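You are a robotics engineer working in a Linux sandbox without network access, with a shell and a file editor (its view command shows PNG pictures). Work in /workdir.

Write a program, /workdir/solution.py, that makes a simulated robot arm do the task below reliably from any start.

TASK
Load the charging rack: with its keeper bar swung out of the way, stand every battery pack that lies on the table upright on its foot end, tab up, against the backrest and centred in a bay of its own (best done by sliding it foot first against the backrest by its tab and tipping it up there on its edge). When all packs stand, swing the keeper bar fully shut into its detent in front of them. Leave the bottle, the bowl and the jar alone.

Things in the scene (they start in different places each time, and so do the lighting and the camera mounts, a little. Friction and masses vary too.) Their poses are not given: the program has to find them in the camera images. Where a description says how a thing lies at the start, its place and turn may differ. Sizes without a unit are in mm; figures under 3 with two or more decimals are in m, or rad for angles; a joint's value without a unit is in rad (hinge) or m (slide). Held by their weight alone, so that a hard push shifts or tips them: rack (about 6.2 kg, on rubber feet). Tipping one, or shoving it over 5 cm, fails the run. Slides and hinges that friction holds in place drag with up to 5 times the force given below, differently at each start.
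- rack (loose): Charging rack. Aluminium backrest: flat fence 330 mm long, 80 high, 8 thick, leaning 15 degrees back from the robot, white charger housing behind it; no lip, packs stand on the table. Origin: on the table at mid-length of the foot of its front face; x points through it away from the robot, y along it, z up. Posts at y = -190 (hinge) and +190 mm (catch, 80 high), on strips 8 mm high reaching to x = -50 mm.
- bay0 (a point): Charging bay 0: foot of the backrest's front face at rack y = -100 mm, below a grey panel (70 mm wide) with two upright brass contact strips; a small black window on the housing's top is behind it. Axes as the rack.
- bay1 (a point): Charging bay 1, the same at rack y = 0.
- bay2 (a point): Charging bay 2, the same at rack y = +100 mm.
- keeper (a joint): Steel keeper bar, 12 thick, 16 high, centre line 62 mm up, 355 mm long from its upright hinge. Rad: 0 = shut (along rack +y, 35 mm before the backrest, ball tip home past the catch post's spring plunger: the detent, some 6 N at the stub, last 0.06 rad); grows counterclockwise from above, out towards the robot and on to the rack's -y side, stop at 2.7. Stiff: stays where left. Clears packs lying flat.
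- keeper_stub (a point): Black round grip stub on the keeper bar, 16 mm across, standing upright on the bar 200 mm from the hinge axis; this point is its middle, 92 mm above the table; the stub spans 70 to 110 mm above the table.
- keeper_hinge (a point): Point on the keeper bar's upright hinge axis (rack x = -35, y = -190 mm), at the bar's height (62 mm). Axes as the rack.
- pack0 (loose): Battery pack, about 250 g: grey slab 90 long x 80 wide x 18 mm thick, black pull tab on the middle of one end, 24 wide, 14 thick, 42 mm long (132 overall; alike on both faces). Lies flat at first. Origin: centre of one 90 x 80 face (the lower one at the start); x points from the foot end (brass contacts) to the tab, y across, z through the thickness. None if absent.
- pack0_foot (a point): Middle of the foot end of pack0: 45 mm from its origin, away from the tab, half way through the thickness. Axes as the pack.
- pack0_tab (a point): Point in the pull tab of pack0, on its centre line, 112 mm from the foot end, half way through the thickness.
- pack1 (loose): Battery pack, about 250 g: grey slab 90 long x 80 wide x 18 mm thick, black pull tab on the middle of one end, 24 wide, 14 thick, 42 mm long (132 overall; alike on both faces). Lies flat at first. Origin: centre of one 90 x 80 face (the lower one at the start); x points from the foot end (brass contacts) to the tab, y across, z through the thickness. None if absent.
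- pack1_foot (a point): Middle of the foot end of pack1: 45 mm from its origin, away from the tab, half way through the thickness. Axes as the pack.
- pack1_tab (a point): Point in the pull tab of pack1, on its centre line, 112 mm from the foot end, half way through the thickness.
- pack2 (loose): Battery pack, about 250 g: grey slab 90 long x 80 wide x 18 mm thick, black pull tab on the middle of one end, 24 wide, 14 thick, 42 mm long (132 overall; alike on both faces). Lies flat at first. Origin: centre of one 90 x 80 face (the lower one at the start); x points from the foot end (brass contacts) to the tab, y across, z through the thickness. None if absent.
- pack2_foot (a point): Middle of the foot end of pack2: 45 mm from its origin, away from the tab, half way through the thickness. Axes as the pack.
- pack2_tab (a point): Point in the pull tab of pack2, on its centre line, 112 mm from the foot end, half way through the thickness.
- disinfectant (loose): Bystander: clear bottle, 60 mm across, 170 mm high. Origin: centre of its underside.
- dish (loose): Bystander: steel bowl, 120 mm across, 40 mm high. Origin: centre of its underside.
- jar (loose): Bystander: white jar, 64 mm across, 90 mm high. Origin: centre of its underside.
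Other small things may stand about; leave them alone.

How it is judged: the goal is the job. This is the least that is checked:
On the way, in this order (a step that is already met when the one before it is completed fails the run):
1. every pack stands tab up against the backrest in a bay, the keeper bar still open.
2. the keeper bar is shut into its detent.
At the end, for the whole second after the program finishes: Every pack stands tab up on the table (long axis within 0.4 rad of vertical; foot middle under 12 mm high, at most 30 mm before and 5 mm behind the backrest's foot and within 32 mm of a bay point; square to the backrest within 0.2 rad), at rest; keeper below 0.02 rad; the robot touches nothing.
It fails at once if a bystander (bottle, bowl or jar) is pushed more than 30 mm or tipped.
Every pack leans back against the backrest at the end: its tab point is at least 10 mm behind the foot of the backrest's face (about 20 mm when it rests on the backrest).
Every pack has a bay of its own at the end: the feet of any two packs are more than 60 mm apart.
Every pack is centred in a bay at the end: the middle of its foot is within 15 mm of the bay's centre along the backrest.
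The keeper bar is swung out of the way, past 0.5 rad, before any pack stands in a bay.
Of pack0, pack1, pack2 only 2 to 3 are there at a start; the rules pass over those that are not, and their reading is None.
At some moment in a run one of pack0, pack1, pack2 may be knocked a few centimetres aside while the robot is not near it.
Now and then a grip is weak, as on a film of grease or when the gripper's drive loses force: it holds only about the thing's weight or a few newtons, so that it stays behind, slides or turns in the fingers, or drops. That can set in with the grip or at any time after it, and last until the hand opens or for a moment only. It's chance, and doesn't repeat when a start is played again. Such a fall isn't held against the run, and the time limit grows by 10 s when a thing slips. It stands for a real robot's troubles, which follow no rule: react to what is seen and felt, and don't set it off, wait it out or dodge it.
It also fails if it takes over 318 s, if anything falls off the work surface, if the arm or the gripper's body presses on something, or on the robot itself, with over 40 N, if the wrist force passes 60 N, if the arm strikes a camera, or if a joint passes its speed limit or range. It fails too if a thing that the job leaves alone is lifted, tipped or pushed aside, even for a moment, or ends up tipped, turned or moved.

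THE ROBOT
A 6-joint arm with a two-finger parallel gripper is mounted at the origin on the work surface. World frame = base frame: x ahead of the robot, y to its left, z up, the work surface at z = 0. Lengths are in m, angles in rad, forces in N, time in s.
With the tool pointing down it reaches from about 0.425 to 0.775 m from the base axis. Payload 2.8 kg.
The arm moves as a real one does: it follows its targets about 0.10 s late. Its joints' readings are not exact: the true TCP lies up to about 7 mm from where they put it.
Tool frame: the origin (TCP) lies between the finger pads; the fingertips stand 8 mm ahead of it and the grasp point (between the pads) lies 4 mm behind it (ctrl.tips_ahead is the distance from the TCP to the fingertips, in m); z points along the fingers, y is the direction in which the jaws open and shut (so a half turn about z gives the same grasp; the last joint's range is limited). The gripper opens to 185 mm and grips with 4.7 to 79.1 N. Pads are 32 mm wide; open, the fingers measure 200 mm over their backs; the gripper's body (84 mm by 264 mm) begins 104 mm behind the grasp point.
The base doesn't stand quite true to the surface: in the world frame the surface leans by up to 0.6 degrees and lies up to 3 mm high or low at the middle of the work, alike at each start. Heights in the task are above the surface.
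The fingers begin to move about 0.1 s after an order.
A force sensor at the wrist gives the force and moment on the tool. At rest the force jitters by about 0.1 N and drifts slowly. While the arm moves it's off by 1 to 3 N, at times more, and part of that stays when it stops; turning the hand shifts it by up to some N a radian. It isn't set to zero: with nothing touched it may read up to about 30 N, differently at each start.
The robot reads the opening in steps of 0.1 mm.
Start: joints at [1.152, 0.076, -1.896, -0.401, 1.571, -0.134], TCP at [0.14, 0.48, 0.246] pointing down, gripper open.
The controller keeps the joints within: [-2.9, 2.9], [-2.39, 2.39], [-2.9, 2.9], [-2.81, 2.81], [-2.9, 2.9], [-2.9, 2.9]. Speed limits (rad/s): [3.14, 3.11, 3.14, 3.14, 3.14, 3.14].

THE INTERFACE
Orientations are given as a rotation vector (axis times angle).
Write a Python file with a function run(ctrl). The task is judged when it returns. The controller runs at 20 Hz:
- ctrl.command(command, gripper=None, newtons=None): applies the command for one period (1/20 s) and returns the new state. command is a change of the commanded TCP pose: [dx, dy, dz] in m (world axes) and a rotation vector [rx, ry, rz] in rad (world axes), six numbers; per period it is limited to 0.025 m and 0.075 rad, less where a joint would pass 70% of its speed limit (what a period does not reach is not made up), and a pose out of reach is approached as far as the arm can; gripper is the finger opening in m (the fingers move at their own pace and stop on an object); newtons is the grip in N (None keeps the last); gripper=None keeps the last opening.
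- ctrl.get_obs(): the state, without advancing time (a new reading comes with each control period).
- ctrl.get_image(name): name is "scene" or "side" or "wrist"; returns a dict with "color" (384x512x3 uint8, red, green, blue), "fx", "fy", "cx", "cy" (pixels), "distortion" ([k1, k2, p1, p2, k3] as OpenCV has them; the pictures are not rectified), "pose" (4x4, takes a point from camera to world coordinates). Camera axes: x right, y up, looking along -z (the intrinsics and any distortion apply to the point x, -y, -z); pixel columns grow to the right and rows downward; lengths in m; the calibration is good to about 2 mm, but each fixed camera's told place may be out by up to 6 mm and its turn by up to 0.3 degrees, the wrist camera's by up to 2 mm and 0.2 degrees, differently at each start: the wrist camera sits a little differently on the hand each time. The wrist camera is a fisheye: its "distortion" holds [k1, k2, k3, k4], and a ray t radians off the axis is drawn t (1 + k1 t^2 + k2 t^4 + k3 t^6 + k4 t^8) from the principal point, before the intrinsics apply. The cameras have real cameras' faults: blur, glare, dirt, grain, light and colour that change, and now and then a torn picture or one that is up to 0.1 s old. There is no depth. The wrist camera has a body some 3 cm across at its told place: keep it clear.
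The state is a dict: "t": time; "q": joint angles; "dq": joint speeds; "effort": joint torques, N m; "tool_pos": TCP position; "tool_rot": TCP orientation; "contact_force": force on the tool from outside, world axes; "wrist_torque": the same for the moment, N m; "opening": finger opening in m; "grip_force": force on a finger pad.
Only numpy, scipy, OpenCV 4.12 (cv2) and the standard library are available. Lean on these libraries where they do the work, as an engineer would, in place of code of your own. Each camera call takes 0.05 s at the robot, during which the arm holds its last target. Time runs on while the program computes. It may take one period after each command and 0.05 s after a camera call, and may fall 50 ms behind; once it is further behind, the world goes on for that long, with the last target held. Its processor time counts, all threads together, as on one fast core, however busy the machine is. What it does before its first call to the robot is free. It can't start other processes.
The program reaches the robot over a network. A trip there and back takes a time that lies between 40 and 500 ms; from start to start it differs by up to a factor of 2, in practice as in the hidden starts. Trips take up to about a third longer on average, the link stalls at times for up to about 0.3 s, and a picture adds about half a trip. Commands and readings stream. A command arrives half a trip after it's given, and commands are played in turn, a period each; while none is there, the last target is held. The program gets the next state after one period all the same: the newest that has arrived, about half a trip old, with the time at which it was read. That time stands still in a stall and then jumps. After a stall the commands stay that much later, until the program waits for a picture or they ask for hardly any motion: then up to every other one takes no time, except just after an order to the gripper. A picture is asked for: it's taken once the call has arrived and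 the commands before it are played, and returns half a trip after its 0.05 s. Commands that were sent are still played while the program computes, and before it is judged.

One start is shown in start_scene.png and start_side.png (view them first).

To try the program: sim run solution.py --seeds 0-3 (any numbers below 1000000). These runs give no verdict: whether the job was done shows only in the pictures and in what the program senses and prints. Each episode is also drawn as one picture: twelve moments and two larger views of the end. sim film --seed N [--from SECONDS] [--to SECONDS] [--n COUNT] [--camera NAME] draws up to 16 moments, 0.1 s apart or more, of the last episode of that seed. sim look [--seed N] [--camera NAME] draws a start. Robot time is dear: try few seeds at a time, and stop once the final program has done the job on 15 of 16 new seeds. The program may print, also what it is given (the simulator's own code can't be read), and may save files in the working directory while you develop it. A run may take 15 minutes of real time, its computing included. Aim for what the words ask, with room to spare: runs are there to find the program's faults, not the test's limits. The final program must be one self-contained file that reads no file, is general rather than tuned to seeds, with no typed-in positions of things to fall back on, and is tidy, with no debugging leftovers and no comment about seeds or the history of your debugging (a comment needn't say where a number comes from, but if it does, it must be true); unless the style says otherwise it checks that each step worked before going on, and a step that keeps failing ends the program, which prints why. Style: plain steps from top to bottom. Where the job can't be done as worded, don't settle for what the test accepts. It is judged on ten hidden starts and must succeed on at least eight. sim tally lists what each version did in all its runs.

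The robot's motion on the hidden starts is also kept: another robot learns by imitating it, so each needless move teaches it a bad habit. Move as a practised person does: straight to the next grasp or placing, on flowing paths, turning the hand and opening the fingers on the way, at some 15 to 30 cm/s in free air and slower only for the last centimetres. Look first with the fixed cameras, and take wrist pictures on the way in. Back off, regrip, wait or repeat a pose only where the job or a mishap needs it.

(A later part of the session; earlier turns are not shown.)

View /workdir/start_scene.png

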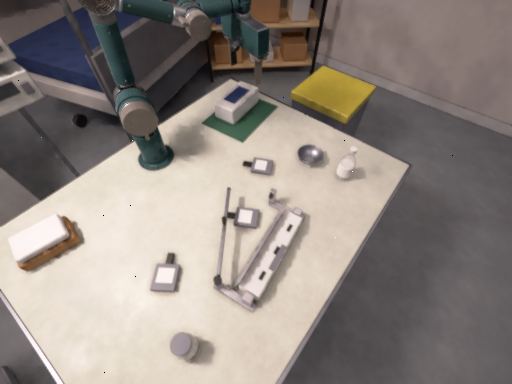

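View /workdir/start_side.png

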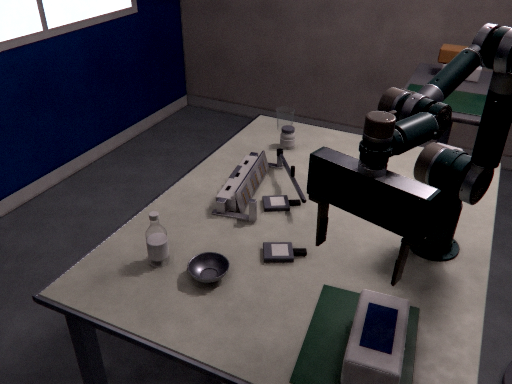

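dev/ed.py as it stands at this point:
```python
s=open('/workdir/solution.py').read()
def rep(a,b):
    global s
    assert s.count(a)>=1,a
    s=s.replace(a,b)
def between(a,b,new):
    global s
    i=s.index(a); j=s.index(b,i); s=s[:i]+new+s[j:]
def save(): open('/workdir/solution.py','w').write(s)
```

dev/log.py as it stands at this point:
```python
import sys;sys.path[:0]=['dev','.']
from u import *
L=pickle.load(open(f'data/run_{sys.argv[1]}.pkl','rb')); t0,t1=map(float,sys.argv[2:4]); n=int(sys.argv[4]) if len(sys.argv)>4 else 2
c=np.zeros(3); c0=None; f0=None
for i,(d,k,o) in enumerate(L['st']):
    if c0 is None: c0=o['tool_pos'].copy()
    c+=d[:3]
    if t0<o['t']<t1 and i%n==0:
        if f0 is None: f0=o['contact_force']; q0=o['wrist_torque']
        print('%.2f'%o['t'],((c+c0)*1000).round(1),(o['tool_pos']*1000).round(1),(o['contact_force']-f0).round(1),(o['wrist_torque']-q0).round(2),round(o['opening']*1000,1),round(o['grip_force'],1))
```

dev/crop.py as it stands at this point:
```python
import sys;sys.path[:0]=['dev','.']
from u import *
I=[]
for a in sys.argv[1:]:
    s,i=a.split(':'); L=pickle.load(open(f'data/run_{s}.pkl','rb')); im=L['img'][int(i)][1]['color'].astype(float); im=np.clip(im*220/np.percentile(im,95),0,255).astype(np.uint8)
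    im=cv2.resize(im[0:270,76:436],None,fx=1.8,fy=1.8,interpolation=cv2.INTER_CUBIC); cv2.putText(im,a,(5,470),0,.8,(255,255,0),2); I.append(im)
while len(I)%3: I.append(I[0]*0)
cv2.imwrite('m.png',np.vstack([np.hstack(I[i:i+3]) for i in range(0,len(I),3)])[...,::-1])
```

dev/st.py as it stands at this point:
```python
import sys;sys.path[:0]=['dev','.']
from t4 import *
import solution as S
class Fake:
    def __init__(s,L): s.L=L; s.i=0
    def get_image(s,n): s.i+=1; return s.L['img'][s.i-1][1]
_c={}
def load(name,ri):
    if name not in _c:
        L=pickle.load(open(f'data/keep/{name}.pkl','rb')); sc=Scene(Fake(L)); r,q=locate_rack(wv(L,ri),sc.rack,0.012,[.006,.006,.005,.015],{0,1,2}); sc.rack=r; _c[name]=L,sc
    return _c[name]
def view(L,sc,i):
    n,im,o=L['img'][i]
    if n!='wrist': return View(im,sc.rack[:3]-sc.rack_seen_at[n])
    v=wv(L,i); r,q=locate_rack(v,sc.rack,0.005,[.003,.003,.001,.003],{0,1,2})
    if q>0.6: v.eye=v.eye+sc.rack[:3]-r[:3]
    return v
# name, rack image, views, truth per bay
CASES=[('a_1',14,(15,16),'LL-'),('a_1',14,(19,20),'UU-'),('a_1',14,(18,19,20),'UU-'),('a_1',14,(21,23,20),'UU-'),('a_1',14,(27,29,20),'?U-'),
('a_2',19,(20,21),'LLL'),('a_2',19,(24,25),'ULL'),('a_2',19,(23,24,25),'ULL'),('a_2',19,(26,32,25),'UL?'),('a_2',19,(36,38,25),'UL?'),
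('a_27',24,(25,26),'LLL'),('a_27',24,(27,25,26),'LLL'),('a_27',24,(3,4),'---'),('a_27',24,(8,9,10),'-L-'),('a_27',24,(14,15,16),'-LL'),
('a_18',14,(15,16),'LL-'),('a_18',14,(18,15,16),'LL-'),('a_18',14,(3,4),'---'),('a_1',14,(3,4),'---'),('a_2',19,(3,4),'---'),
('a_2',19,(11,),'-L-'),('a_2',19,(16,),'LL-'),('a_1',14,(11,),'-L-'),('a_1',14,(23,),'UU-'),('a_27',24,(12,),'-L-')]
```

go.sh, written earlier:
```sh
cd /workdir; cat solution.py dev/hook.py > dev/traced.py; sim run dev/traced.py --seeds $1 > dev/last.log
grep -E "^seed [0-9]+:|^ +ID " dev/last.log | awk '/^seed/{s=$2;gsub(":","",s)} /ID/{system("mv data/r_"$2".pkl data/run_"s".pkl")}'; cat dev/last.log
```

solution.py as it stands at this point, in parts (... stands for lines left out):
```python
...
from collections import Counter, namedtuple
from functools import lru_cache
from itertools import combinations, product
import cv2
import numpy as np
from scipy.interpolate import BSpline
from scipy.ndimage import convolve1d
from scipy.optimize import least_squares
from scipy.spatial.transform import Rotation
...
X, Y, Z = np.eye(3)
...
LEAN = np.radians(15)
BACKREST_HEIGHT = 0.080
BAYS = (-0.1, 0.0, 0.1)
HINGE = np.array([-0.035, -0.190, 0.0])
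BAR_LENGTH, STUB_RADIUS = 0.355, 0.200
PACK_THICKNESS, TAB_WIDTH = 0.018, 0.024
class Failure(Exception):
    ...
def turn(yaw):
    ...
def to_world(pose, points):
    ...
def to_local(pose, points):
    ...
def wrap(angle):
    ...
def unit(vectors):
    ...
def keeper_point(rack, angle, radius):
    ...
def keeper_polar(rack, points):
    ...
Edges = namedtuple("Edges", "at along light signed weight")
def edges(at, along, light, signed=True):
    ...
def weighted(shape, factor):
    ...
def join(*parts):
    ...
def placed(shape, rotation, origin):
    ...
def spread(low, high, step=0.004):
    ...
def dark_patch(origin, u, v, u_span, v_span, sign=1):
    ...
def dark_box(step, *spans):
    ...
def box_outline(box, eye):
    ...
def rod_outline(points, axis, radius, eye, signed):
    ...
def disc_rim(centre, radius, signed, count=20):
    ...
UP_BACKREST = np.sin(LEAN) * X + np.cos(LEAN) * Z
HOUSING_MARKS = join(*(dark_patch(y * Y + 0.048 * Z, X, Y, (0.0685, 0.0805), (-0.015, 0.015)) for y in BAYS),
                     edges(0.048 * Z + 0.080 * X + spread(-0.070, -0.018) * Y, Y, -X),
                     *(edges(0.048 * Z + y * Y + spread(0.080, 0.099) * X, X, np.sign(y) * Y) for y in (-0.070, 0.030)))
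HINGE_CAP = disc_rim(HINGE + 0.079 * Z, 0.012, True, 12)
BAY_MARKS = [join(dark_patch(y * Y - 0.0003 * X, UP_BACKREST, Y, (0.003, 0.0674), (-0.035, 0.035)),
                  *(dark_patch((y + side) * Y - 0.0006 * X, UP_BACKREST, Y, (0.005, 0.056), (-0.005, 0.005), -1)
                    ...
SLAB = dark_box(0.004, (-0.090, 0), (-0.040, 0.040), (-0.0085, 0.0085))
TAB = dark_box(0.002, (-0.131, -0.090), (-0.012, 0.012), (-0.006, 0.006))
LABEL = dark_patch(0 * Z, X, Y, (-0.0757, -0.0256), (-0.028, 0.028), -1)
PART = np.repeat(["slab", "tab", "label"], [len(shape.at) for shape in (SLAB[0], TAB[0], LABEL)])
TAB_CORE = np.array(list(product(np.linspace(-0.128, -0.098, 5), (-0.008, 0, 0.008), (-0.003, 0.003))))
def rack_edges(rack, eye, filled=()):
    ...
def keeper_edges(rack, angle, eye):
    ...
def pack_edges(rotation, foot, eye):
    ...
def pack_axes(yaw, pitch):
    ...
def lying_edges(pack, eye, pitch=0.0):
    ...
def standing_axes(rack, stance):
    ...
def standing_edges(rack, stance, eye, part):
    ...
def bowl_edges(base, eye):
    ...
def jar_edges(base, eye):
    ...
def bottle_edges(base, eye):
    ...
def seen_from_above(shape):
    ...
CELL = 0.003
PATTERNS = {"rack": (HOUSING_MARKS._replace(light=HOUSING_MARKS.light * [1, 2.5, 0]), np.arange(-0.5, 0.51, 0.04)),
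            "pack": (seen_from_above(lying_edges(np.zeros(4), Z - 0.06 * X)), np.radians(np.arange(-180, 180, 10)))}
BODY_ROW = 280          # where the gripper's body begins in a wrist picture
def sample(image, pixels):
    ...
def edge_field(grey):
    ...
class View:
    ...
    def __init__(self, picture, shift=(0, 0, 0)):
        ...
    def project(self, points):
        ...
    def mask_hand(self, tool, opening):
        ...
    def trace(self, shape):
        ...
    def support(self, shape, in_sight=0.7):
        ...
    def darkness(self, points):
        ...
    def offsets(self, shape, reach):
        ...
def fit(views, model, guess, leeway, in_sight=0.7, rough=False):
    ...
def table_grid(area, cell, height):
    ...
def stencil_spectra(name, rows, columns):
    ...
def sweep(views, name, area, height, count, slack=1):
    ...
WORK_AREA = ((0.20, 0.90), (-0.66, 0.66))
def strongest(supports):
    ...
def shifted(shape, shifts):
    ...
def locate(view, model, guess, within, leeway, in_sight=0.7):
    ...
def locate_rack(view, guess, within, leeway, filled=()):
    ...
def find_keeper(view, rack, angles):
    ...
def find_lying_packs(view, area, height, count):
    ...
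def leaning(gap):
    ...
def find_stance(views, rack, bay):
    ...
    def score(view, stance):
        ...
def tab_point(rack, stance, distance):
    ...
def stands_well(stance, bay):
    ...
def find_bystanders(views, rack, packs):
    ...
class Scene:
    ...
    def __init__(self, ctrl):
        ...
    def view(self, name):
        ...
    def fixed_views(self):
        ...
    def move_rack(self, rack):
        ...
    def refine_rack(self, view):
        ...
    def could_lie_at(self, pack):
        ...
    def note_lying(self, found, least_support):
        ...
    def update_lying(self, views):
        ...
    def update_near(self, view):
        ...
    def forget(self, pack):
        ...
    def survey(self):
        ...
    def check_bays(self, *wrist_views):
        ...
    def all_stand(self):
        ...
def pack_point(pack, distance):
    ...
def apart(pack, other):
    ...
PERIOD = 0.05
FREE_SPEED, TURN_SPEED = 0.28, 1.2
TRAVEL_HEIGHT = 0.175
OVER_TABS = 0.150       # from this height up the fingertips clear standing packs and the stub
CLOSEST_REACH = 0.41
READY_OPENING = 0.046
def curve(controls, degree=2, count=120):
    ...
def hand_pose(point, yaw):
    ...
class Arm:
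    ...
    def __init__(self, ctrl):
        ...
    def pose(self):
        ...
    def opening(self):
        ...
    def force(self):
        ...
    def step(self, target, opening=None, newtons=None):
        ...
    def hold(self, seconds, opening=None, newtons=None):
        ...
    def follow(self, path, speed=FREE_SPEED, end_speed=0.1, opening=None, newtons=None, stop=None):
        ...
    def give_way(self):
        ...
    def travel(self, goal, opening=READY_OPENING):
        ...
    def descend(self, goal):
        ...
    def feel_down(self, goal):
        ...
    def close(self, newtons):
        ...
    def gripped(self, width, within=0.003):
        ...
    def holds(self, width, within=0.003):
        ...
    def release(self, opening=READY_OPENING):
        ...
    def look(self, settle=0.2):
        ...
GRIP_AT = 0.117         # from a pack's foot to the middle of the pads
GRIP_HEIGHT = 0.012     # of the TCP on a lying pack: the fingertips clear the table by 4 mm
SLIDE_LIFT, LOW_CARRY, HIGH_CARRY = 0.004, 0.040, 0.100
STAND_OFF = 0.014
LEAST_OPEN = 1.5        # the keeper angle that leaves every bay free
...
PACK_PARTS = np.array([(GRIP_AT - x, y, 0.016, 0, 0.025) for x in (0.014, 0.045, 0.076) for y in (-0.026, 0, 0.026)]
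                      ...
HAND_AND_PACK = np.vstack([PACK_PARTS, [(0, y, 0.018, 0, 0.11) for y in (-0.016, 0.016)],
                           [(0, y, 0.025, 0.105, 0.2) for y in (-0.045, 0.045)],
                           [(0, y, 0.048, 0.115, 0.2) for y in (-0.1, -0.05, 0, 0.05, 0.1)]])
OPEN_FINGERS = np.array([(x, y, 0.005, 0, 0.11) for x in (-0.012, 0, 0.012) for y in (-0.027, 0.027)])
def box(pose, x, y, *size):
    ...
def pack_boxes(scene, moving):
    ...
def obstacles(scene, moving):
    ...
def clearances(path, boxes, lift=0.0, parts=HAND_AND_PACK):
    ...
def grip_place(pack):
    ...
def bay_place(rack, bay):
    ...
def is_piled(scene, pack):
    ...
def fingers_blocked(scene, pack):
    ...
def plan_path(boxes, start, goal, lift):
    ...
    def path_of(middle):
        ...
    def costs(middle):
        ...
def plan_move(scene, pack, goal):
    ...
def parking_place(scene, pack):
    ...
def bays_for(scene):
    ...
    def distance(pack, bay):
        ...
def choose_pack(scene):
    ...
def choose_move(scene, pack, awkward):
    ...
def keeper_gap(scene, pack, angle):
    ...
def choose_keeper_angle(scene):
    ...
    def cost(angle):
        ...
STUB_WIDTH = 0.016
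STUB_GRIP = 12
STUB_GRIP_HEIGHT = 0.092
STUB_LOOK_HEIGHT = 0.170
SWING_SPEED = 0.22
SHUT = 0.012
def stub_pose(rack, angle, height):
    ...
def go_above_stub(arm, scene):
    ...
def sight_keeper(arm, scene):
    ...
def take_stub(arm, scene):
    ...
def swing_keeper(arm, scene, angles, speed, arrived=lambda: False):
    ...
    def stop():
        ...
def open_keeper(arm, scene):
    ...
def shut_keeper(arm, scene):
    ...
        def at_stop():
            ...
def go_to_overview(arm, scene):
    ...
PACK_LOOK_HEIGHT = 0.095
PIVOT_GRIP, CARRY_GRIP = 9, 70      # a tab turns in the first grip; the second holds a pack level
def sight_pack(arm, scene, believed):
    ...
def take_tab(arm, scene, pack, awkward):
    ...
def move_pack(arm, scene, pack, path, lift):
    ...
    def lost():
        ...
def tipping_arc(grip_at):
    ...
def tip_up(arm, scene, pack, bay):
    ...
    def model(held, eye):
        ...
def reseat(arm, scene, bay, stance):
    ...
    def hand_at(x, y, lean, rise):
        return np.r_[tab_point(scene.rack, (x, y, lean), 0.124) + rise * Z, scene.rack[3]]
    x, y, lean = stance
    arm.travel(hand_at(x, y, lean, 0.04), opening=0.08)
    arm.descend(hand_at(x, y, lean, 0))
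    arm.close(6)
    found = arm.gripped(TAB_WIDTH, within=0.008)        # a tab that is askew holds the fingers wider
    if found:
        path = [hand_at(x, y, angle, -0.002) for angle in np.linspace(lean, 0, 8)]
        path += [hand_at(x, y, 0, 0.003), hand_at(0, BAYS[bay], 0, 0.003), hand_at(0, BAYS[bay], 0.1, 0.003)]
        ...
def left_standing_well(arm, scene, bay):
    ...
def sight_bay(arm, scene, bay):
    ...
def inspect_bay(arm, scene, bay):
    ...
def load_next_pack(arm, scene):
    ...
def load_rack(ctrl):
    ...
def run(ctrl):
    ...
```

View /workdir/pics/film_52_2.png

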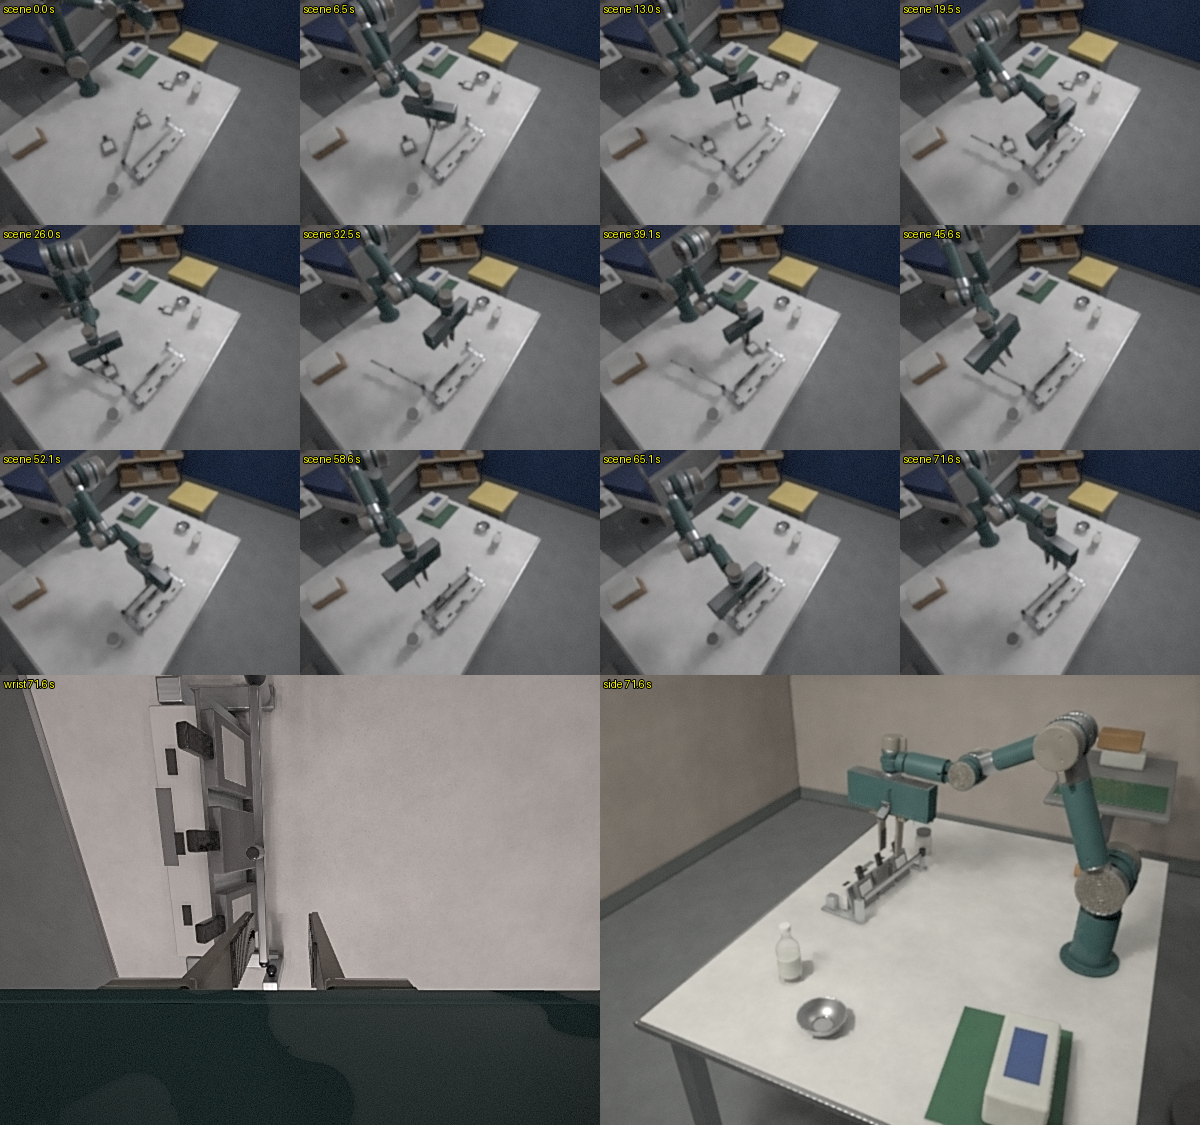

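```bash
cd /workdir && python3 - <<'E'
import sys; sys.path.insert(0,'dev')
from ed import rep,between,save
rep("hand_at(0, BAYS[bay], 0, 0.003), hand_at(0, BAYS[bay], 0.1, 0.003)]","hand_at(0.003, BAYS[bay], 0, 0.003), hand_at(0.003, BAYS[bay], 0.1, 0.003)]")
save()
E
bash dev/go.sh 30-35 | grep -vE "tipping_arc|take_tab True|move_pack True"
```

```text
seed 30: ran (49.67 s, 3.36 s of it while the program computed)
  peaks (forces smoothed over 0.04 s; joint_speed as a share of its limit): {'wrist_N': 31.64, 'joint_speed': 0.49}
  printed:
      4.7-  5.2 i2 sight_keeper 0.6246
      6.8-  8.2 i2 swing_keeper (True, 1.5, 0.015616)
     11.4- 11.8 i5 sight_pack (array([ 0.5932,  0.0572, -0.0067, -0.4475]), array([-2.2,  1.8, -1. ,  6.6]))
     13.6- 13.6 i6 choose_move (1, 0.004)
     15.2- 18.3 i7 tip_up True
     19.2- 19.2 i9 find_stance (1, 'W', array([ 0.   , -0.001,  0.288]), True)
     22.3- 22.7 i10 sight_pack (array([ 0.4088,  0.4426, -0.0066,  0.7726]), array([-3.4,  2.1,  0.6,  6.8]))
     24.5- 24.5 i11 choose_move (2, 0.004)
     27.1- 30.3 i12 tip_up True
     31.1- 31.1 i14 find_stance (2, 'W', array([0.   , 0.097, 0.272]), True)
     33.8- 33.8 i16 find_stance (1, 'FF', array([ 0.   , -0.001,  0.288]), True)
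     33.8- 33.8 i16 find_stance (2, 'FF', array([0.   , 0.097, 0.288]), True)
     33.8- 34.6 i17 sight_keeper 1.4834
     36.3- 39.5 i17 swing_keeper (False, -0.019, 0.016895999999999998)
     41.0- 41.6 i18 sight_keeper 0.0199
     42.1- 42.1 i20 find_stance (1, 'WFF', array([0.   , 0.001, 0.256]), True)
     42.1- 42.1 i20 find_stance (2, 'WFF', array([0.   , 0.097, 0.272]), True)
     44.0- 44.0 i22 find_stance (1, 'FF', array([ 0.   , -0.001,  0.288]), True)
     44.0- 44.0 i22 find_stance (2, 'FF', array([0.   , 0.101, 0.272]), True)
     44.0- 44.8 i23 sight_keeper 0.0027
     46.5- 47.5 i23 swing_keeper (False, -0.015, 0.015872)
    Stopped: the hand ran into something on its way.
    ID 821b7c60
seed 31: ran (46.06 s, 3.14 s of it while the program computed)
  peaks (forces smoothed over 0.04 s; joint_speed as a share of its limit): {'wrist_N': 28.14, 'joint_speed': 0.49}
  printed:
      5.0-  5.5 i2 sight_keeper 0.9453
      7.1-  8.8 i2 swing_keeper (True, 2.14, 0.015743999999999998)
     12.2- 12.7 i5 sight_pack (array([ 0.5148, -0.4217, -0.0064, -1.0943]), array([ -3.1,   2.6,  -0.9, -56. ]))
     14.5- 14.5 i6 choose_move (0, 0.004)
     16.2- 19.4 i7 tip_up True
     20.2- 20.2 i9 find_stance (0, 'W', array([ 0.   , -0.101,  0.288]), True)
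     23.6- 24.0 i10 sight_pack (array([ 0.3919,  0.4419, -0.0053,  1.4215]), array([  3.8,   0.7,  -0.3, -16.7]))
     25.9- 25.9 i11 choose_move (2, 0.004)
     28.7- 31.8 i12 tip_up True
     32.5- 32.5 i14 find_stance (2, 'W', array([0.   , 0.101, 0.288]), True)
     35.5- 35.5 i16 find_stance (0, 'FF', array([ 0.   , -0.099,  0.272]), True)
     35.5- 35.5 i16 find_stance (2, 'FF', array([0.   , 0.103, 0.272]), True)
     35.5- 36.3 i17 sight_keeper 2.1256
     38.0- 41.7 i17 swing_keeper (False, -0.008, 0.015743999999999998)
     43.3- 43.8 i18 sight_keeper 0.0009
     44.2- 44.2 i20 find_stance (0, 'WFF', array([-0.004 , -0.097 ,  0.3078]), True)
     44.2- 44.2 i20 find_stance (2, 'WFF', array([0.   , 0.099, 0.272]), True)
    Done: 2 packs stand in the rack and the keeper is shut.
    ID c6d43a20
seed 32: ran (58.27 s, 4.12 s of it while the program computed)
  peaks (forces smoothed over 0.04 s; joint_speed as a share of its limit): {'wrist_N': 28.36, 'joint_speed': 0.53}
  printed:
      4.7-  5.1 i2 sight_keeper 0.1818
      7.0-  9.7 i2 swing_keeper (True, 2.5, 0.015616)
     13.4- 13.9 i5 sight_pack (array([ 0.5093,  0.1326, -0.0054,  0.4887]), array([ -0.5,  -0.8,   0.1, -16.4]))
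     15.7- 15.7 i6 choose_move (1, 0.004)
     17.0- 20.2 i7 tip_up True
     21.4- 21.4 i10 find_stance (1, 'W', array([ 0.   , -0.003,  0.288]), True)
     23.9- 24.4 i11 sight_pack (array([ 0.4286, -0.3129, -0.0025, -0.4615]), array([-27.4,  13.4,   2. ,  -7.5]))
     26.3- 26.3 i12 choose_move (0, 0.004)
     28.2- 31.4 i13 tip_up True
     32.3- 32.3 i15 find_stance (0, 'W', array([ 0.   , -0.101,  0.288]), True)
     35.2- 35.6 i16 sight_pack (array([ 0.4732,  0.4457, -0.0048,  0.7835]), array([-2.5,  2. ,  0.1, 24.4]))
     37.4- 37.4 i17 choose_move (2, 0.004)
     39.6- 42.7 i18 tip_up True
     43.7- 43.7 i20 find_stance (2, 'W', array([0.   , 0.103, 0.288]), True)
     47.0- 47.0 i22 find_stance (0, 'FF', array([ 0.   , -0.101,  0.288]), True)
     47.0- 47.0 i22 find_stance (1, 'FF', array([ 0.   , -0.005,  0.288]), True)
     47.0- 47.0 i22 find_stance (2, 'FF', array([0.   , 0.099, 0.272]), True)
     47.0- 47.8 i23 sight_keeper 2.4908
     49.5- 53.6 i23 swing_keeper (False, -0.013, 0.015743999999999998)
     55.2- 55.7 i24 sight_keeper -0.0055
     56.2- 56.2 i26 find_stance (0, 'WFF', array([-0.006 , -0.097 ,  0.3304]), True)
     56.2- 56.2 i26 find_stance (1, 'WFF', array([ 0.   , -0.003,  0.256]), True)
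     56.2- 56.2 i26 find_stance (2, 'WFF', array([0.   , 0.101, 0.272]), True)
    Done: 3 packs stand in the rack and the keeper is shut.
    ID b04341da
seed 33: ran (44.25 s, 3.35 s of it while the program computed)
  peaks (forces smoothed over 0.04 s; joint_speed as a share of its limit): {'wrist_N': 25.09, 'joint_speed': 0.5}
  printed:
      4.5-  5.0 i2 sight_keeper 0.6561
      6.6-  8.0 i2 swing_keeper (True, 1.5, 0.015616)
     11.3- 11.7 i5 sight_pack (array([ 0.4874,  0.2161, -0.0058, -0.0498]), array([ -3.4,   5.4,   3.8, -11.6]))
     13.7- 13.7 i6 choose_move (2, 0.004)
     15.4- 18.6 i7 tip_up True
     19.4- 19.4 i9 find_stance (2, 'W', array([0.   , 0.097, 0.288]), True)
     22.5- 22.9 i10 sight_pack (array([ 0.5281, -0.4411, -0.0058, -0.6524]), array([  0.3,   1.6,  -0.9, -14.1]))
     24.7- 24.7 i11 choose_move (0, 0.1)
     28.4- 31.5 i12 tip_up True
     32.4- 32.4 i14 find_stance (0, 'W', array([ 0.   , -0.103,  0.288]), True)
     34.8- 34.8 i16 find_stance (0, 'FF', array([ 0.   , -0.099,  0.272]), True)
     34.8- 34.8 i16 find_stance (2, 'FF', array([0.   , 0.101, 0.256]), True)
     34.8- 35.6 i17 sight_keeper 1.5056
     37.3- 39.9 i17 swing_keeper (False, 0.002, 0.015872)
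     41.5- 41.9 i18 sight_keeper -0.0021
     42.3- 42.3 i20 find_stance (0, 'WFF', array([-0.006 , -0.097 ,  0.3304]), True)
     42.3- 42.3 i20 find_stance (2, 'WFF', array([0.   , 0.099, 0.272]), True)
    Done: 2 packs stand in the rack and the keeper is shut.
    ID e499b236
seed 34: ran (56.24 s, 3.63 s of it while the program computed)
  peaks (forces smoothed over 0.04 s; joint_speed as a share of its limit): {'wrist_N': 26.44, 'joint_speed': 0.5}
  printed:
      4.2-  4.8 i2 sight_keeper 0.5379
      6.5-  8.8 i2 swing_keeper (True, 2.38, 0.015743999999999998)
     11.7- 12.2 i5 sight_pack (array([ 0.554 ,  0.0446, -0.0042,  0.3886]), array([-1.6,  2.1,  0.8, -6.9]))
     14.1- 14.1 i6 choose_move (1, 0.004)
     15.6- 18.9 i7 tip_up True
     19.8- 19.8 i9 find_stance (1, 'W', array([0.   , 0.001, 0.288]), True)
     22.3- 22.9 i10 sight_pack (array([ 0.4601,  0.3608, -0.0056,  0.5634]), array([-0.5,  4.8, -0.6, 12.5]))
     24.7- 24.7 i11 choose_move (2, 0.004)
     26.4- 29.7 i12 tip_up True
     30.7- 30.7 i14 find_stance (2, 'W', array([0.   , 0.099, 0.272]), True)
     33.6- 34.2 i15 sight_pack (array([ 0.5147, -0.225 , -0.0008, -0.243 ]), array([ -2.4,   5. ,   3.3, -23.9]))
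     36.0- 36.0 i16 choose_move (0, 0.004)
     38.1- 41.3 i17 tip_up True
     42.3- 42.3 i19 find_stance (0, 'W', array([ 0.   , -0.095,  0.288]), True)
     45.0- 45.0 i21 find_stance (0, 'FF', array([ 0.   , -0.103,  0.288]), True)
     45.0- 45.0 i21 find_stance (1, 'FF', array([0.   , 0.009, 0.24 ]), True)
     45.0- 45.0 i21 find_stance (2, 'FF', array([0.   , 0.099, 0.272]), True)
     45.0- 45.9 i22 sight_keeper 2.375
     47.6- 51.5 i22 swing_keeper (False, -0.017, 0.015872)
     53.1- 53.6 i23 sight_keeper -0.0005
     54.2- 54.2 i25 find_stance (0, 'WFF', array([-0.008 , -0.099 ,  0.3526]), True)
     54.2- 54.2 i25 find_stance (1, 'WFF', array([0.   , 0.001, 0.256]), True)
     54.2- 54.2 i25 find_stance (2, 'WFF', array([0.   , 0.099, 0.272]), True)
    Done: 3 packs stand in the rack and the keeper is shut.
    ID f977eddd
seed 35: ran (69.31 s, 4.46 s of it while the program computed)
  peaks (forces smoothed over 0.04 s; joint_speed as a share of its limit): {'wrist_N': 28.6, 'joint_speed': 0.5}
  printed:
      3.9-  4.4 i2 sight_keeper 0.6921
      6.0-  8.2 i2 swing_keeper (True, 2.38, 0.015872)
     10.9- 11.4 i5 sight_pack (array([ 0.5438, -0.0333, -0.0076,  0.4021]), array([-1.5,  0.7, -1.7, -1.6]))
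     13.2- 13.2 i6 choose_move (1, 0.004)
     14.8- 18.0 i7 tip_up True
     18.7- 18.7 i9 find_stance (1, 'W', array([ 0.   , -0.001,  0.288]), True)
     21.1- 21.6 i10 sight_pack (array([ 0.484 ,  0.2442, -0.0088,  0.1598]), array([-1.1,  1.7, -0.6,  8.2]))
     23.4- 23.4 i11 choose_move (2, 0.004)
     24.9- 28.1 i12 tip_up True
     28.9- 28.9 i14 find_stance (2, 'W', array([0.   , 0.093, 0.288]), True)
     32.1- 32.5 i15 sight_pack (array([ 0.3989, -0.453 , -0.0043, -1.3449]), array([ 4.1,  6.6,  1.2, 83.3]))
     34.3- 34.3 i16 choose_move (0, 0.004)
     36.9- 40.0 i17 tip_up True
     40.8- 40.8 i19 find_stance (0, 'W', array([ 0.   , -0.091,  0.288]), True)
     43.3- 43.3 i21 find_stance (0, 'FF', array([ 0.   , -0.101,  0.288]), True)
     43.3- 43.3 i21 find_stance (1, 'FF', array([ 0.   , -0.001,  0.288]), True)
     43.3- 43.3 i21 find_stance (2, 'FF', array([0.   , 0.097, 0.288]), True)
     43.3- 44.2 i22 sight_keeper 2.3566
     45.9- 50.0 i22 swing_keeper (False, -0.016, 0.015872)
     51.6- 52.0 i23 sight_keeper -0.0177
     52.5- 52.5 i25 find_stance (0, 'WFF', array([-0.012 , -0.099 ,  0.3959]), False)
     52.5- 52.5 i25 find_stance (1, 'WFF', array([0.   , 0.001, 0.256]), True)
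     52.5- 52.5 i25 find_stance (2, 'WFF', array([0.   , 0.099, 0.272]), True)
     55.9- 55.9 i28 find_stance (0, 'WFF', array([-0.01  , -0.101 ,  0.3744]), False)
     57.0- 57.0 i31 find_stance (0, 'WFF', array([-0.01  , -0.101 ,  0.3744]), False)
     55.0- 57.0 i31 sight_bay [-0.01   -0.101   0.3744]
    The pack in bay 0 stands badly; reseating it.
     57.0- 64.1 i31 reseat True
     64.3- 64.3 i32 find_stance (0, 'W', array([ 0.   , -0.101,  0.288]), True)
     52.5- 64.3 i32 inspect_bay None
     66.4- 66.9 i33 sight_keeper -0.0162
     67.3- 67.3 i35 find_stance (0, 'WFF', array([-0.004 , -0.099 ,  0.3078]), True)
     67.3- 67.3 i35 find_stance (1, 'WFF', array([ 0.   , -0.001,  0.256]), True)
     67.3- 67.3 i35 find_stance (2, 'WFF', array([0.   , 0.099, 0.272]), True)
    Done: 3 packs stand in the rack and the keeper is shut.
    ID 6d7a79b4
seed 30 drawn, picture: /workdir/pics/film_58_30.png
seed 31 drawn, picture: /workdir/pics/film_58_31.png
seed 32 drawn, picture: /workdir/pics/film_58_32.png
seed 33 drawn, picture: /workdir/pics/film_58_33.png
seed 34 drawn, picture: /workdir/pics/film_58_34.png
seed 35 drawn, picture: /workdir/pics/film_58_35.png
6 run
```

```bash
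cd /workdir && cp data/run_3[0-5].pkl data/keep/; python3 dev/log.py 30 38.8 40.6 2 | cut -c1-110; echo; python3 dev/log.py 30 46.4 49 2 | cut -c1-110; echo; python3 dev/log.py 35 36 40.9 3 | cut -c1-110; python3 dev/crop.py 30:18 30:23 35:17 35:19 35:23 35:26
```

View /workdir/m.png

```text
38.85 [642.6 -36.4  86.2] [635.4 -35.1  82. ] [0. 0. 0.] [0. 0. 0.] 15.7 11.9
38.96 [643.6 -36.4  86.2] [636.6 -35.   82. ] [ 1.1  0.1 -1.6] [-0.06 -0.28  0.  ] 15.7 11.9
39.06 [644.6 -36.4  86.2] [637.9 -35.2  82.2] [ 2.9 -0.9 -1.2] [-0.25 -0.61 -0.  ] 15.7 11.9
39.15 [645.6 -36.4  86.2] [639.1 -35.3  82.5] [ 4.6 -0.6 -1.9] [-0.23 -1.    0.  ] 15.7 11.9
39.23 [646.6 -36.4  86.2] [640.3 -35.6  82.9] [ 4.9 -1.7 -1.5] [-0.57 -1.18  0.02] 15.7 12.0
39.23 [647.6 -36.4  86.2] [640.3 -35.6  82.9] [ 4.9 -1.7 -1.5] [-0.57 -1.18  0.02] 15.7 12.0
39.23 [648.6 -36.4  86.2] [640.3 -35.6  82.9] [ 4.9 -1.7 -1.5] [-0.57 -1.18  0.02] 15.7 12.0
39.54 [642.5 -36.   83.8] [642.7 -36.   83.8] [-17.   -0.9  12. ] [-0.3   4.11 -0.02] 17.0 11.9
39.66 [642.5 -36.   83.8] [642.9 -36.   83.8] [-17.3  -1.8  11.8] [-0.55  4.15 -0.01] 17.5 11.9
39.76 [642.5 -36.   83.8] [643.8 -36.1  83.8] [-17.3  -2.5  11.9] [-0.6   4.1  -0.04] 19.3 11.9
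39.86 [642.5 -36.   83.8] [644.9 -36.1  83.8] [-17.2  -2.2  11.8] [-0.66  4.09 -0.01] 21.4 11.9
39.92 [642.5 -36.   85.3] [645.  -36.2  83.7] [-16.   -2.9  15.2] [-0.7   3.96 -0.02] 21.8 11.9
40.06 [642.5 -36.   94. ] [644.9 -36.2  84.7] [ 7.2 -4.5 16.9] [-1.25 -1.75  0.04] 24.6 0.0
40.15 [642.5 -36.  113.3] [645.8 -36.3  85.7] [ 6.9 -5.2 16.5] [-1.25 -1.71  0.01] 34.0 0.0
40.24 [641.6 -34.6 138.9] [645.5 -36.3  85.7] [ 7.  -5.3 17. ] [-1.27 -1.73  0.01] 35.7 0.0
40.34 [637.2 -28.2 160.8] [644.5 -36.1  85.7] [ 6.8 -5.4 15.8] [-1.26 -1.69  0.02] 36.0 0.0
40.46 [629.  -16.1 174.1] [641.8 -35.7  89.7] [ 7.1 -4.9 14.6] [-1.28 -1.71  0.02] 36.0 0.0
40.56 [619.9  -2.8 180.7] [639.1 -35.3 102.6] [ 5.9 -5.3 14.2] [-1.26 -1.74  0.01] 36.0 0.0

46.42 [638.2 -36.4  86.2] [638.7 -37.1  86.9] [0. 0. 0.] [0. 0. 0.] 15.9 12.1
46.51 [638.2 -36.4  86.2] [638.7 -37.1  86.9] [ 3.8 -1.4  0.5] [-0.27 -0.61 -0.01] 15.9 12.1
46.62 [638.3 -36.4  86.2] [638.7 -37.1  86.9] [ 3.8 -2.7  0.4] [-0.57 -0.62 -0.02] 15.9 12.1
46.73 [638.8 -36.4  86.2] [638.7 -37.   86.9] [ 3.7 -3.6  0.2] [-0.81 -0.63 -0.05] 15.9 12.1
46.82 [639.7 -36.4  86.2] [638.7 -37.   86.9] [ 4.  -4.  -0.2] [-0.9  -0.68 -0.02] 15.9 12.1
46.91 [640.7 -36.4  86.2] [638.7 -37.   86.8] [ 2.5 -4.5  5.9] [-1.07 -0.4   0.01] 15.9 12.1
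47.02 [641.7 -36.4  86.2] [638.9 -37.   86.7] [ 0.9 -5.2  9.6] [-1.17 -0.07  0.03] 15.9 12.1
47.09 [642.7 -36.4  86.2] [639.5 -37.   86.7] [ 1.7 -4.5  8.4] [-1.16 -0.2   0.02] 15.9 12.1
47.12 [643.7 -36.4  86.2] [639.8 -37.   86.7] [ 2.  -4.6  8.1] [-1.14 -0.24  0.03] 15.9 12.1
47.32 [644.7 -36.4  86.2] [641.6 -36.9  86.6] [ 0.5 -4.2  9.1] [-1.12  0.06  0.03] 15.9 12.1
47.42 [645.7 -36.4  86.2] [641.5 -36.9  86.6] [ 0.5 -4.5  9.9] [-1.15  0.04  0.03] 15.9 12.1
47.52 [646.7 -36.4  86.2] [641.7 -36.9  86.5] [-7.6 -3.7 15.5] [-0.92  2.08  0.03] 15.9 12.1
47.62 [641.7 -36.9  86.5] [641.9 -36.9  86.1] [-15.8  -3.2  19.8] [-0.77  4.11 -0.01] 15.9 12.3
47.73 [641.7 -36.9  86.5] [641.9 -36.5  85.3] [-20.3  -2.3  20.3] [-0.56  5.16 -0.02] 16.0 12.3
47.81 [641.7 -36.9  86.5] [642.2 -36.3  84.7] [-22.1  -2.2  20.7] [-0.57  5.49 -0.02] 16.4 12.3
47.92 [641.7 -36.9  86.7] [641.8 -36.2  84.3] [-15.2  -2.6  17.8] [-0.6   3.72 -0.05] 15.7 12.5
48.02 [641.7 -36.9  91. ] [640.6 -35.8  83.8] [ 2.3 -0.9 -0.8] [-0.08 -0.55 -0.02] 21.0 0.0

36.15 [513.4 -60.6   9.3] [481.2 -93.7   9.9] [0. 0. 0.] [0. 0. 0.] 23.9 9.0
36.30 [531.4 -47.9   9.2] [499.4 -71.5   9.5] [0.8 0.7 0.3] [ 0.07 -0.02  0.02] 23.9 9.0
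36.45 [543.9 -41.8   9.1] [519.4 -54.5   9.4] [0.7 0.2 1.5] [ 0.14 -0.03  0.09] 23.9 9.0
36.60 [552.2 -38.8   9. ] [535.1 -45.2   9.3] [ 0.6 -0.2  0.8] [ 0.13 -0.03  0.1 ] 23.9 9.0
36.76 [555.7 -37.7   9. ] [546.9 -40.6   9.1] [ 0.7 -0.3  0.7] [0.11 0.01 0.09] 23.9 9.0
36.89 [556.  -37.6   9. ] [553.5 -38.6   9.3] [ 0.6 -0.1  1. ] [ 0.11 -0.03  0.1 ] 23.9 9.0
37.04 [556.  -37.6   9. ] [555.6 -37.8   9.3] [0.4 0.2 0.9] [ 0.06 -0.01  0.08] 23.9 9.0
37.44 [556.8 -37.4   8.9] [556.  -37.6   9.4] [0.2 0.  0.8] [0.05 0.03 0.11] 23.9 9.0
37.60 [561.  -36.6   8.4] [556.3 -37.4   9.2] [0.1 0.2 0.8] [0.08 0.05 0.09] 23.9 9.0
37.74 [566.3 -35.6  13.2] [558.4 -36.9   8.7] [-0.1 -0.2  0.5] [0.09 0.11 0.11] 23.9 9.0
37.88 [569.7 -35.   28.4] [563.  -35.8   9.2] [ 0.1 -0.2  0.8] [0.12 0.08 0.12] 23.9 9.0
38.02 [573.4 -34.5  47.4] [565.8 -34.8  14.1] [ 0.9 -0.5 -0.6] [ 0.01 -0.04  0.07] 23.9 9.0
38.19 [579.6 -33.7  65.7] [570.  -34.2  34.2] [ 1.4 -0.2 -0.6] [ 0.16 -0.09  0.13] 23.9 9.0
38.34 [589.5 -32.3  82.2] [575.1 -33.6  53.7] [0.7 0.3 0.1] [ 0.14 -0.08  0.13] 23.9 9.0
38.49 [602.7 -30.6  96.2] [583.  -32.6  71.4] [ 1.1  0.1 -0.1] [ 0.14 -0.11  0.13] 23.9 9.0
38.64 [618.3 -28.5 107.5] [594.6 -31.1  86.9] [ 1.1 -0.4 -0.4] [ 0.13 -0.12  0.13] 23.9 9.0
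38.79 [635.8 -26.1 115.3] [609.1 -29.2 100.9] [ 1.4 -0.7 -0.7] [ 0.17 -0.1   0.13] 23.9 9.0
38.94 [654.5 -23.6 119.1] [626.5 -27.1 113.3] [ 0.4  0.5 -1. ] [ 0.16 -0.07  0.13] 23.9 9.0
39.09 [673.6 -21.1 119.8] [644.4 -24.6 119.1] [0.6 0.2 0.1] [ 0.13 -0.04  0.13] 23.9 9.0
39.23 [690.8 -18.8 119.1] [662.6 -22.3 121.7] [0.1 0.1 2.1] [0.17 0.06 0.13] 23.9 9.0
39.40 [702.5 -17.2 117.9] [683.2 -19.5 121.6] [-0.7  0.3  5.5] [0.25 0.28 0.13] 23.9 9.0
39.55 [708.8 -16.3 116.1] [698.4 -17.5 121.2] [1.1 0.8 4. ] [ 0.24 -0.    0.12] 23.9 9.0
39.70 [711.8 -15.9 113.4] [707.6 -16.3 120. ] [1.5 0.8 7.1] [ 0.32 -0.14  0.14] 23.9 9.0
39.84 [712.8 -15.8 111.8] [712.7 -15.7 118.9] [ 2.2  1.6 11.5] [ 0.45 -0.4   0.12] 23.9 9.0
40.00 [712.9 -15.8 111.6] [715.2 -15.3 117.6] [ 3.4  1.4 14.8] [ 0.44 -0.7   0.14] 23.9 9.0
40.13 [712.9 -15.8 111.6] [715.5 -15.2 116.9] [ 3.5  1.5 14.6] [ 0.44 -0.7   0.12] 23.9 9.0
```

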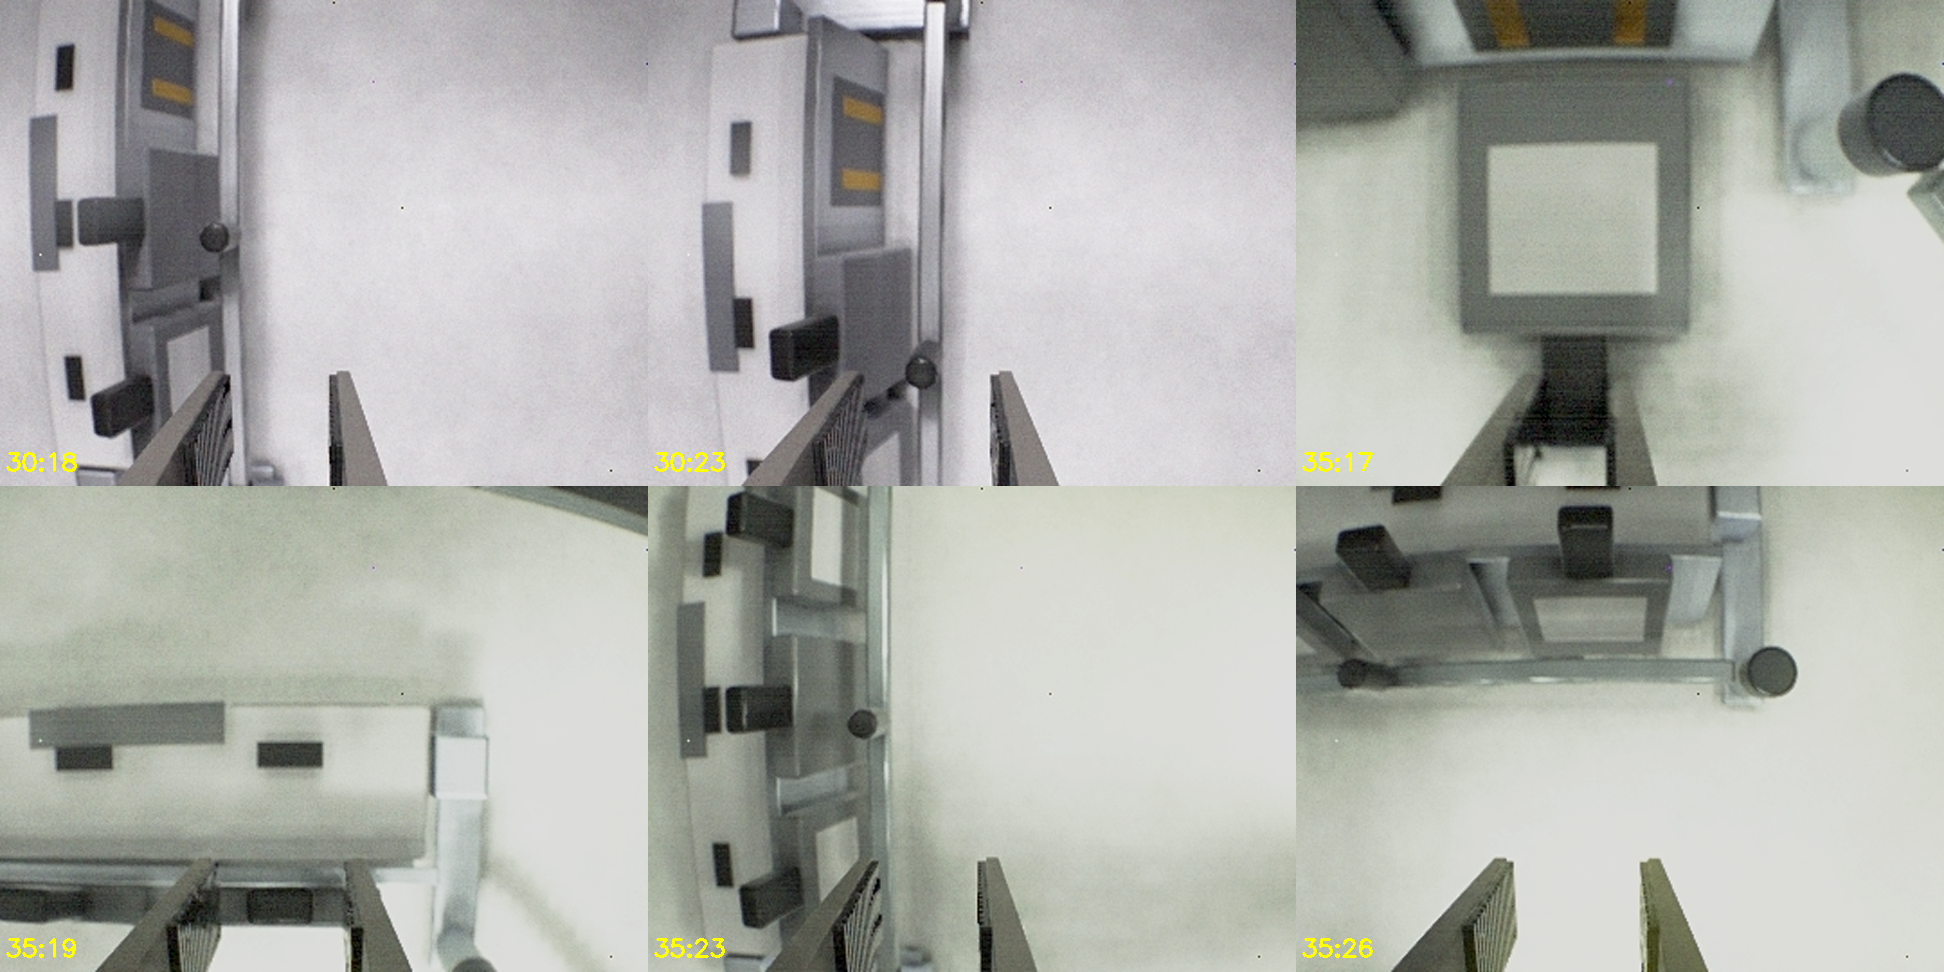

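```bash
cd /workdir && cat > dev/t14.py <<'E'
from st import *
for name,ri,idx in (('a_1',14,(18,)),('a_2',19,(23,)),('run_30',14,(18,23)),('run_31',14,(18,)),('run_32',20,(24,)),('run_33',14,(18,)),('run_34',19,(23,)),('run_35',19,(23,33)),('a_18',14,(18,19)),('a_0',15,(19,21)),('a_4',26,(30,32))):
  L,sc=load(name,ri)
  for i in idx:
    v=wv(L,i); row=[]
    for lw in ([.006,.006,.005,.015],[.004,.004,.001,.004]):
        r,q=locate_rack(v,sc.rack,0.015,lw,{0,1,2})
        an=np.arange(-.1,.2,.006); a=an[find_keeper(v,r,an).argmax()]
        f,_=fit([v],lambda p,eye:keeper_edges(r,p[0],eye),[a],[.03])
        g,s=fit([v],lambda p,eye:keeper_edges(r+[*(turn(r[3])@X*p[1]),0],p[0],eye),[a,0],[.03,.004])
        row+=[((r-sc.rack)*1e3).round(1),round(q,2),f.round(4),g.round(4),'|']
    print(name,i,*row)
E
python3 dev/t14.py
cat > dev/t15.py <<'E'
from st import *
for name,ri,idx,bays in (('run_35',19,(23,26,33),(0,2)),('run_34',19,(23,),(0,1,2)),('run_33',14,(18,),(0,2)),('run_32',20,(24,),(0,1,2)),('run_31',14,(18,),(0,2)),('run_30',14,(18,),(2,))):
  L,sc=load(name,ri)
  for i in idx:
    v=view(L,sc,i)
    for b in bays:
        def model(s,eye):
            a,c=standing_edges(sc.rack,s,eye,'tab'),standing_edges(sc.rack,s,eye,'label'); return a._replace(weight=a.weight+c.weight)
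        s,q=fit([v],model,[-.005,BAYS[b],leaning(.005)],[.01,.005,.1],rough=True)
        print(name,i,b,s,round(float(v.support(standing_edges(sc.rack,s,v.eye,'label'))),2))
E
python3 dev/t15.py
```

```text
a_1 18 [ 2.7 -0.1 -2.3 -0.9] 0.96 [0.0013] [0.0065 0.0012] | [ 2.1 -0.  -0.7 -0.9] 0.96 [-0.0007] [0.0065 0.0017] |
a_2 23 [ 1.8  2.  -1.1 -0.2] 0.98 [0.0069] [0.0167 0.0031] | [ 1.5  2.  -0.5 -0.2] 0.98 [0.0061] [0.0158 0.0028] |
run_30 18 [ 1.9  0.6 -1.2  0. ] 0.98 [0.0011] [-0.0086 -0.0026] | [ 1.6  0.6 -0.6 -0.1] 0.98 [0.0029] [-0.0087 -0.0024] |
run_30 23 [ 2.9  1.5 -2.9 -2. ] 0.98 [0.0088] [0.0222 0.0016] | [ 1.9  1.1 -0.7 -0.2] 0.98 [0.0031] [0.009  0.0011] |
run_31 18 [-2.2  1.7 -1.2 -3. ] 0.96 [0.0015] [-0.0001 -0.0003] | [-2.5  1.6 -0.5 -2.5] 0.96 [0.0004] [-0.0011 -0.0003] |
run_32 24 [ 1.3 -0.8 -0.9  0.6] 0.97 [0.0003] [0.0036 0.0008] | [ 1.  -0.8 -0.2  0.3] 0.97 [-0.0005] [0.003  0.0009] |
run_33 18 [-2.3 -3.3 -0.7  2. ] 0.97 [-0.0007] [-0.0142 -0.0022] | [-2.5 -3.2 -0.4  1.8] 0.97 [-0.0017] [-0.0134 -0.002 ] |
run_34 23 [ 2.2  0.1 -1.4  4.6] 0.98 [-0.0008] [-0.0026 -0.0005] | [ 1.7  0.1 -0.5  3.2] 0.98 [-0.0014] [-0.0196 -0.0022] |
run_35 23 [ 1.5  1.4 -1.5  1.3] 0.97 [-0.0176] [-0.018  -0.0001] | [ 1.   1.4 -0.5  0.8] 0.97 [-0.0188] [-0.0241 -0.0015] |
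run_35 33 [ 1.3  1.5 -1.   0.9] 0.97 [-0.0192] [-0.0096  0.0021] | [ 1.1  1.5 -0.5  0.4] 0.97 [-0.0195] [-0.0297 -0.0029] |
a_18 18 [ 1.2  0.4 -1.4  0.4] 0.96 [0.0555] [0.0557 0.    ] | [ 0.7  0.4 -0.4  0.1] 0.96 [0.0541] [0.0558 0.0004] |
a_18 19 [ 1.4  0.6 -1.7  2.1] 0.96 [0.0538] [0.0606 0.0017] | [ 1.   0.7 -0.5  1.2] 0.96 [0.0521] [0.0611 0.0023] |
a_0 19 [ 3.4  1.8 -2.7 -0.3] 0.98 [0.0764] [ 0.0753 -0.0002] | [ 2.5  1.7 -0.6 -0.1] 0.98 [0.071] [0.0744 0.0005] |
a_0 21 [ 2.9  2.  -1.7 -1.1] 0.98 [-0.0136] [-0.0058  0.0016] | [ 2.3  1.8 -0.4 -0.4] 0.98 [-0.0345] [-0.0431 -0.0025] |
a_4 30 [ 1.  -0.6 -2.9  4.4] 0.97 [0.0291] [ 0.023  -0.0012] | [ 0.3 -0.5 -0.7  2.4] 0.97 [0.0256] [ 0.0237 -0.0003] |
a_4 32 [ 0.8 -0.1 -2.1  1.6] 0.98 [-0.0003] [-0.004  -0.0006] | [ 0.2 -0.2 -0.6  1. ] 0.98 [-0.0031] [-0.0035 -0.    ] |
run_35 23 0 [-0.0082 -0.0998  0.3467] 0.73
run_35 23 2 [-0.0037  0.1002  0.2917] 0.52
run_35 26 0 [-0.008  -0.1002  0.3446] 0.96
run_35 26 2 [-0.0036  0.0989  0.2923] 0.94
run_35 33 0 [-0.0023 -0.1009  0.2794] 0.83
run_35 33 2 [-0.0039  0.1003  0.2929] 0.45
run_34 23 0 [-0.008  -0.1002  0.3487] 0.97
run_34 23 1 [0.0063 0.0013 0.214 ] 0.33
run_34 23 2 [-0.0036  0.0997  0.2916] 0.53
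run_33 18 0 [-0.0036 -0.1009  0.2941] 0.97
run_33 18 2 [0.0043 0.1001 0.2184] 0.57
run_32 24 0 [-0.0035 -0.0996  0.2919] 0.96
run_32 24 1 [ 0.0004 -0.0031  0.2613] 0.19
run_32 24 2 [-0.0032  0.1022  0.2874] 0.52
run_31 18 0 [-0.003  -0.0998  0.2886] 0.89
run_31 18 2 [-0.0041  0.1007  0.2993] -0.12
run_30 18 2 [-0.0033  0.0982  0.2899] 0.59
```

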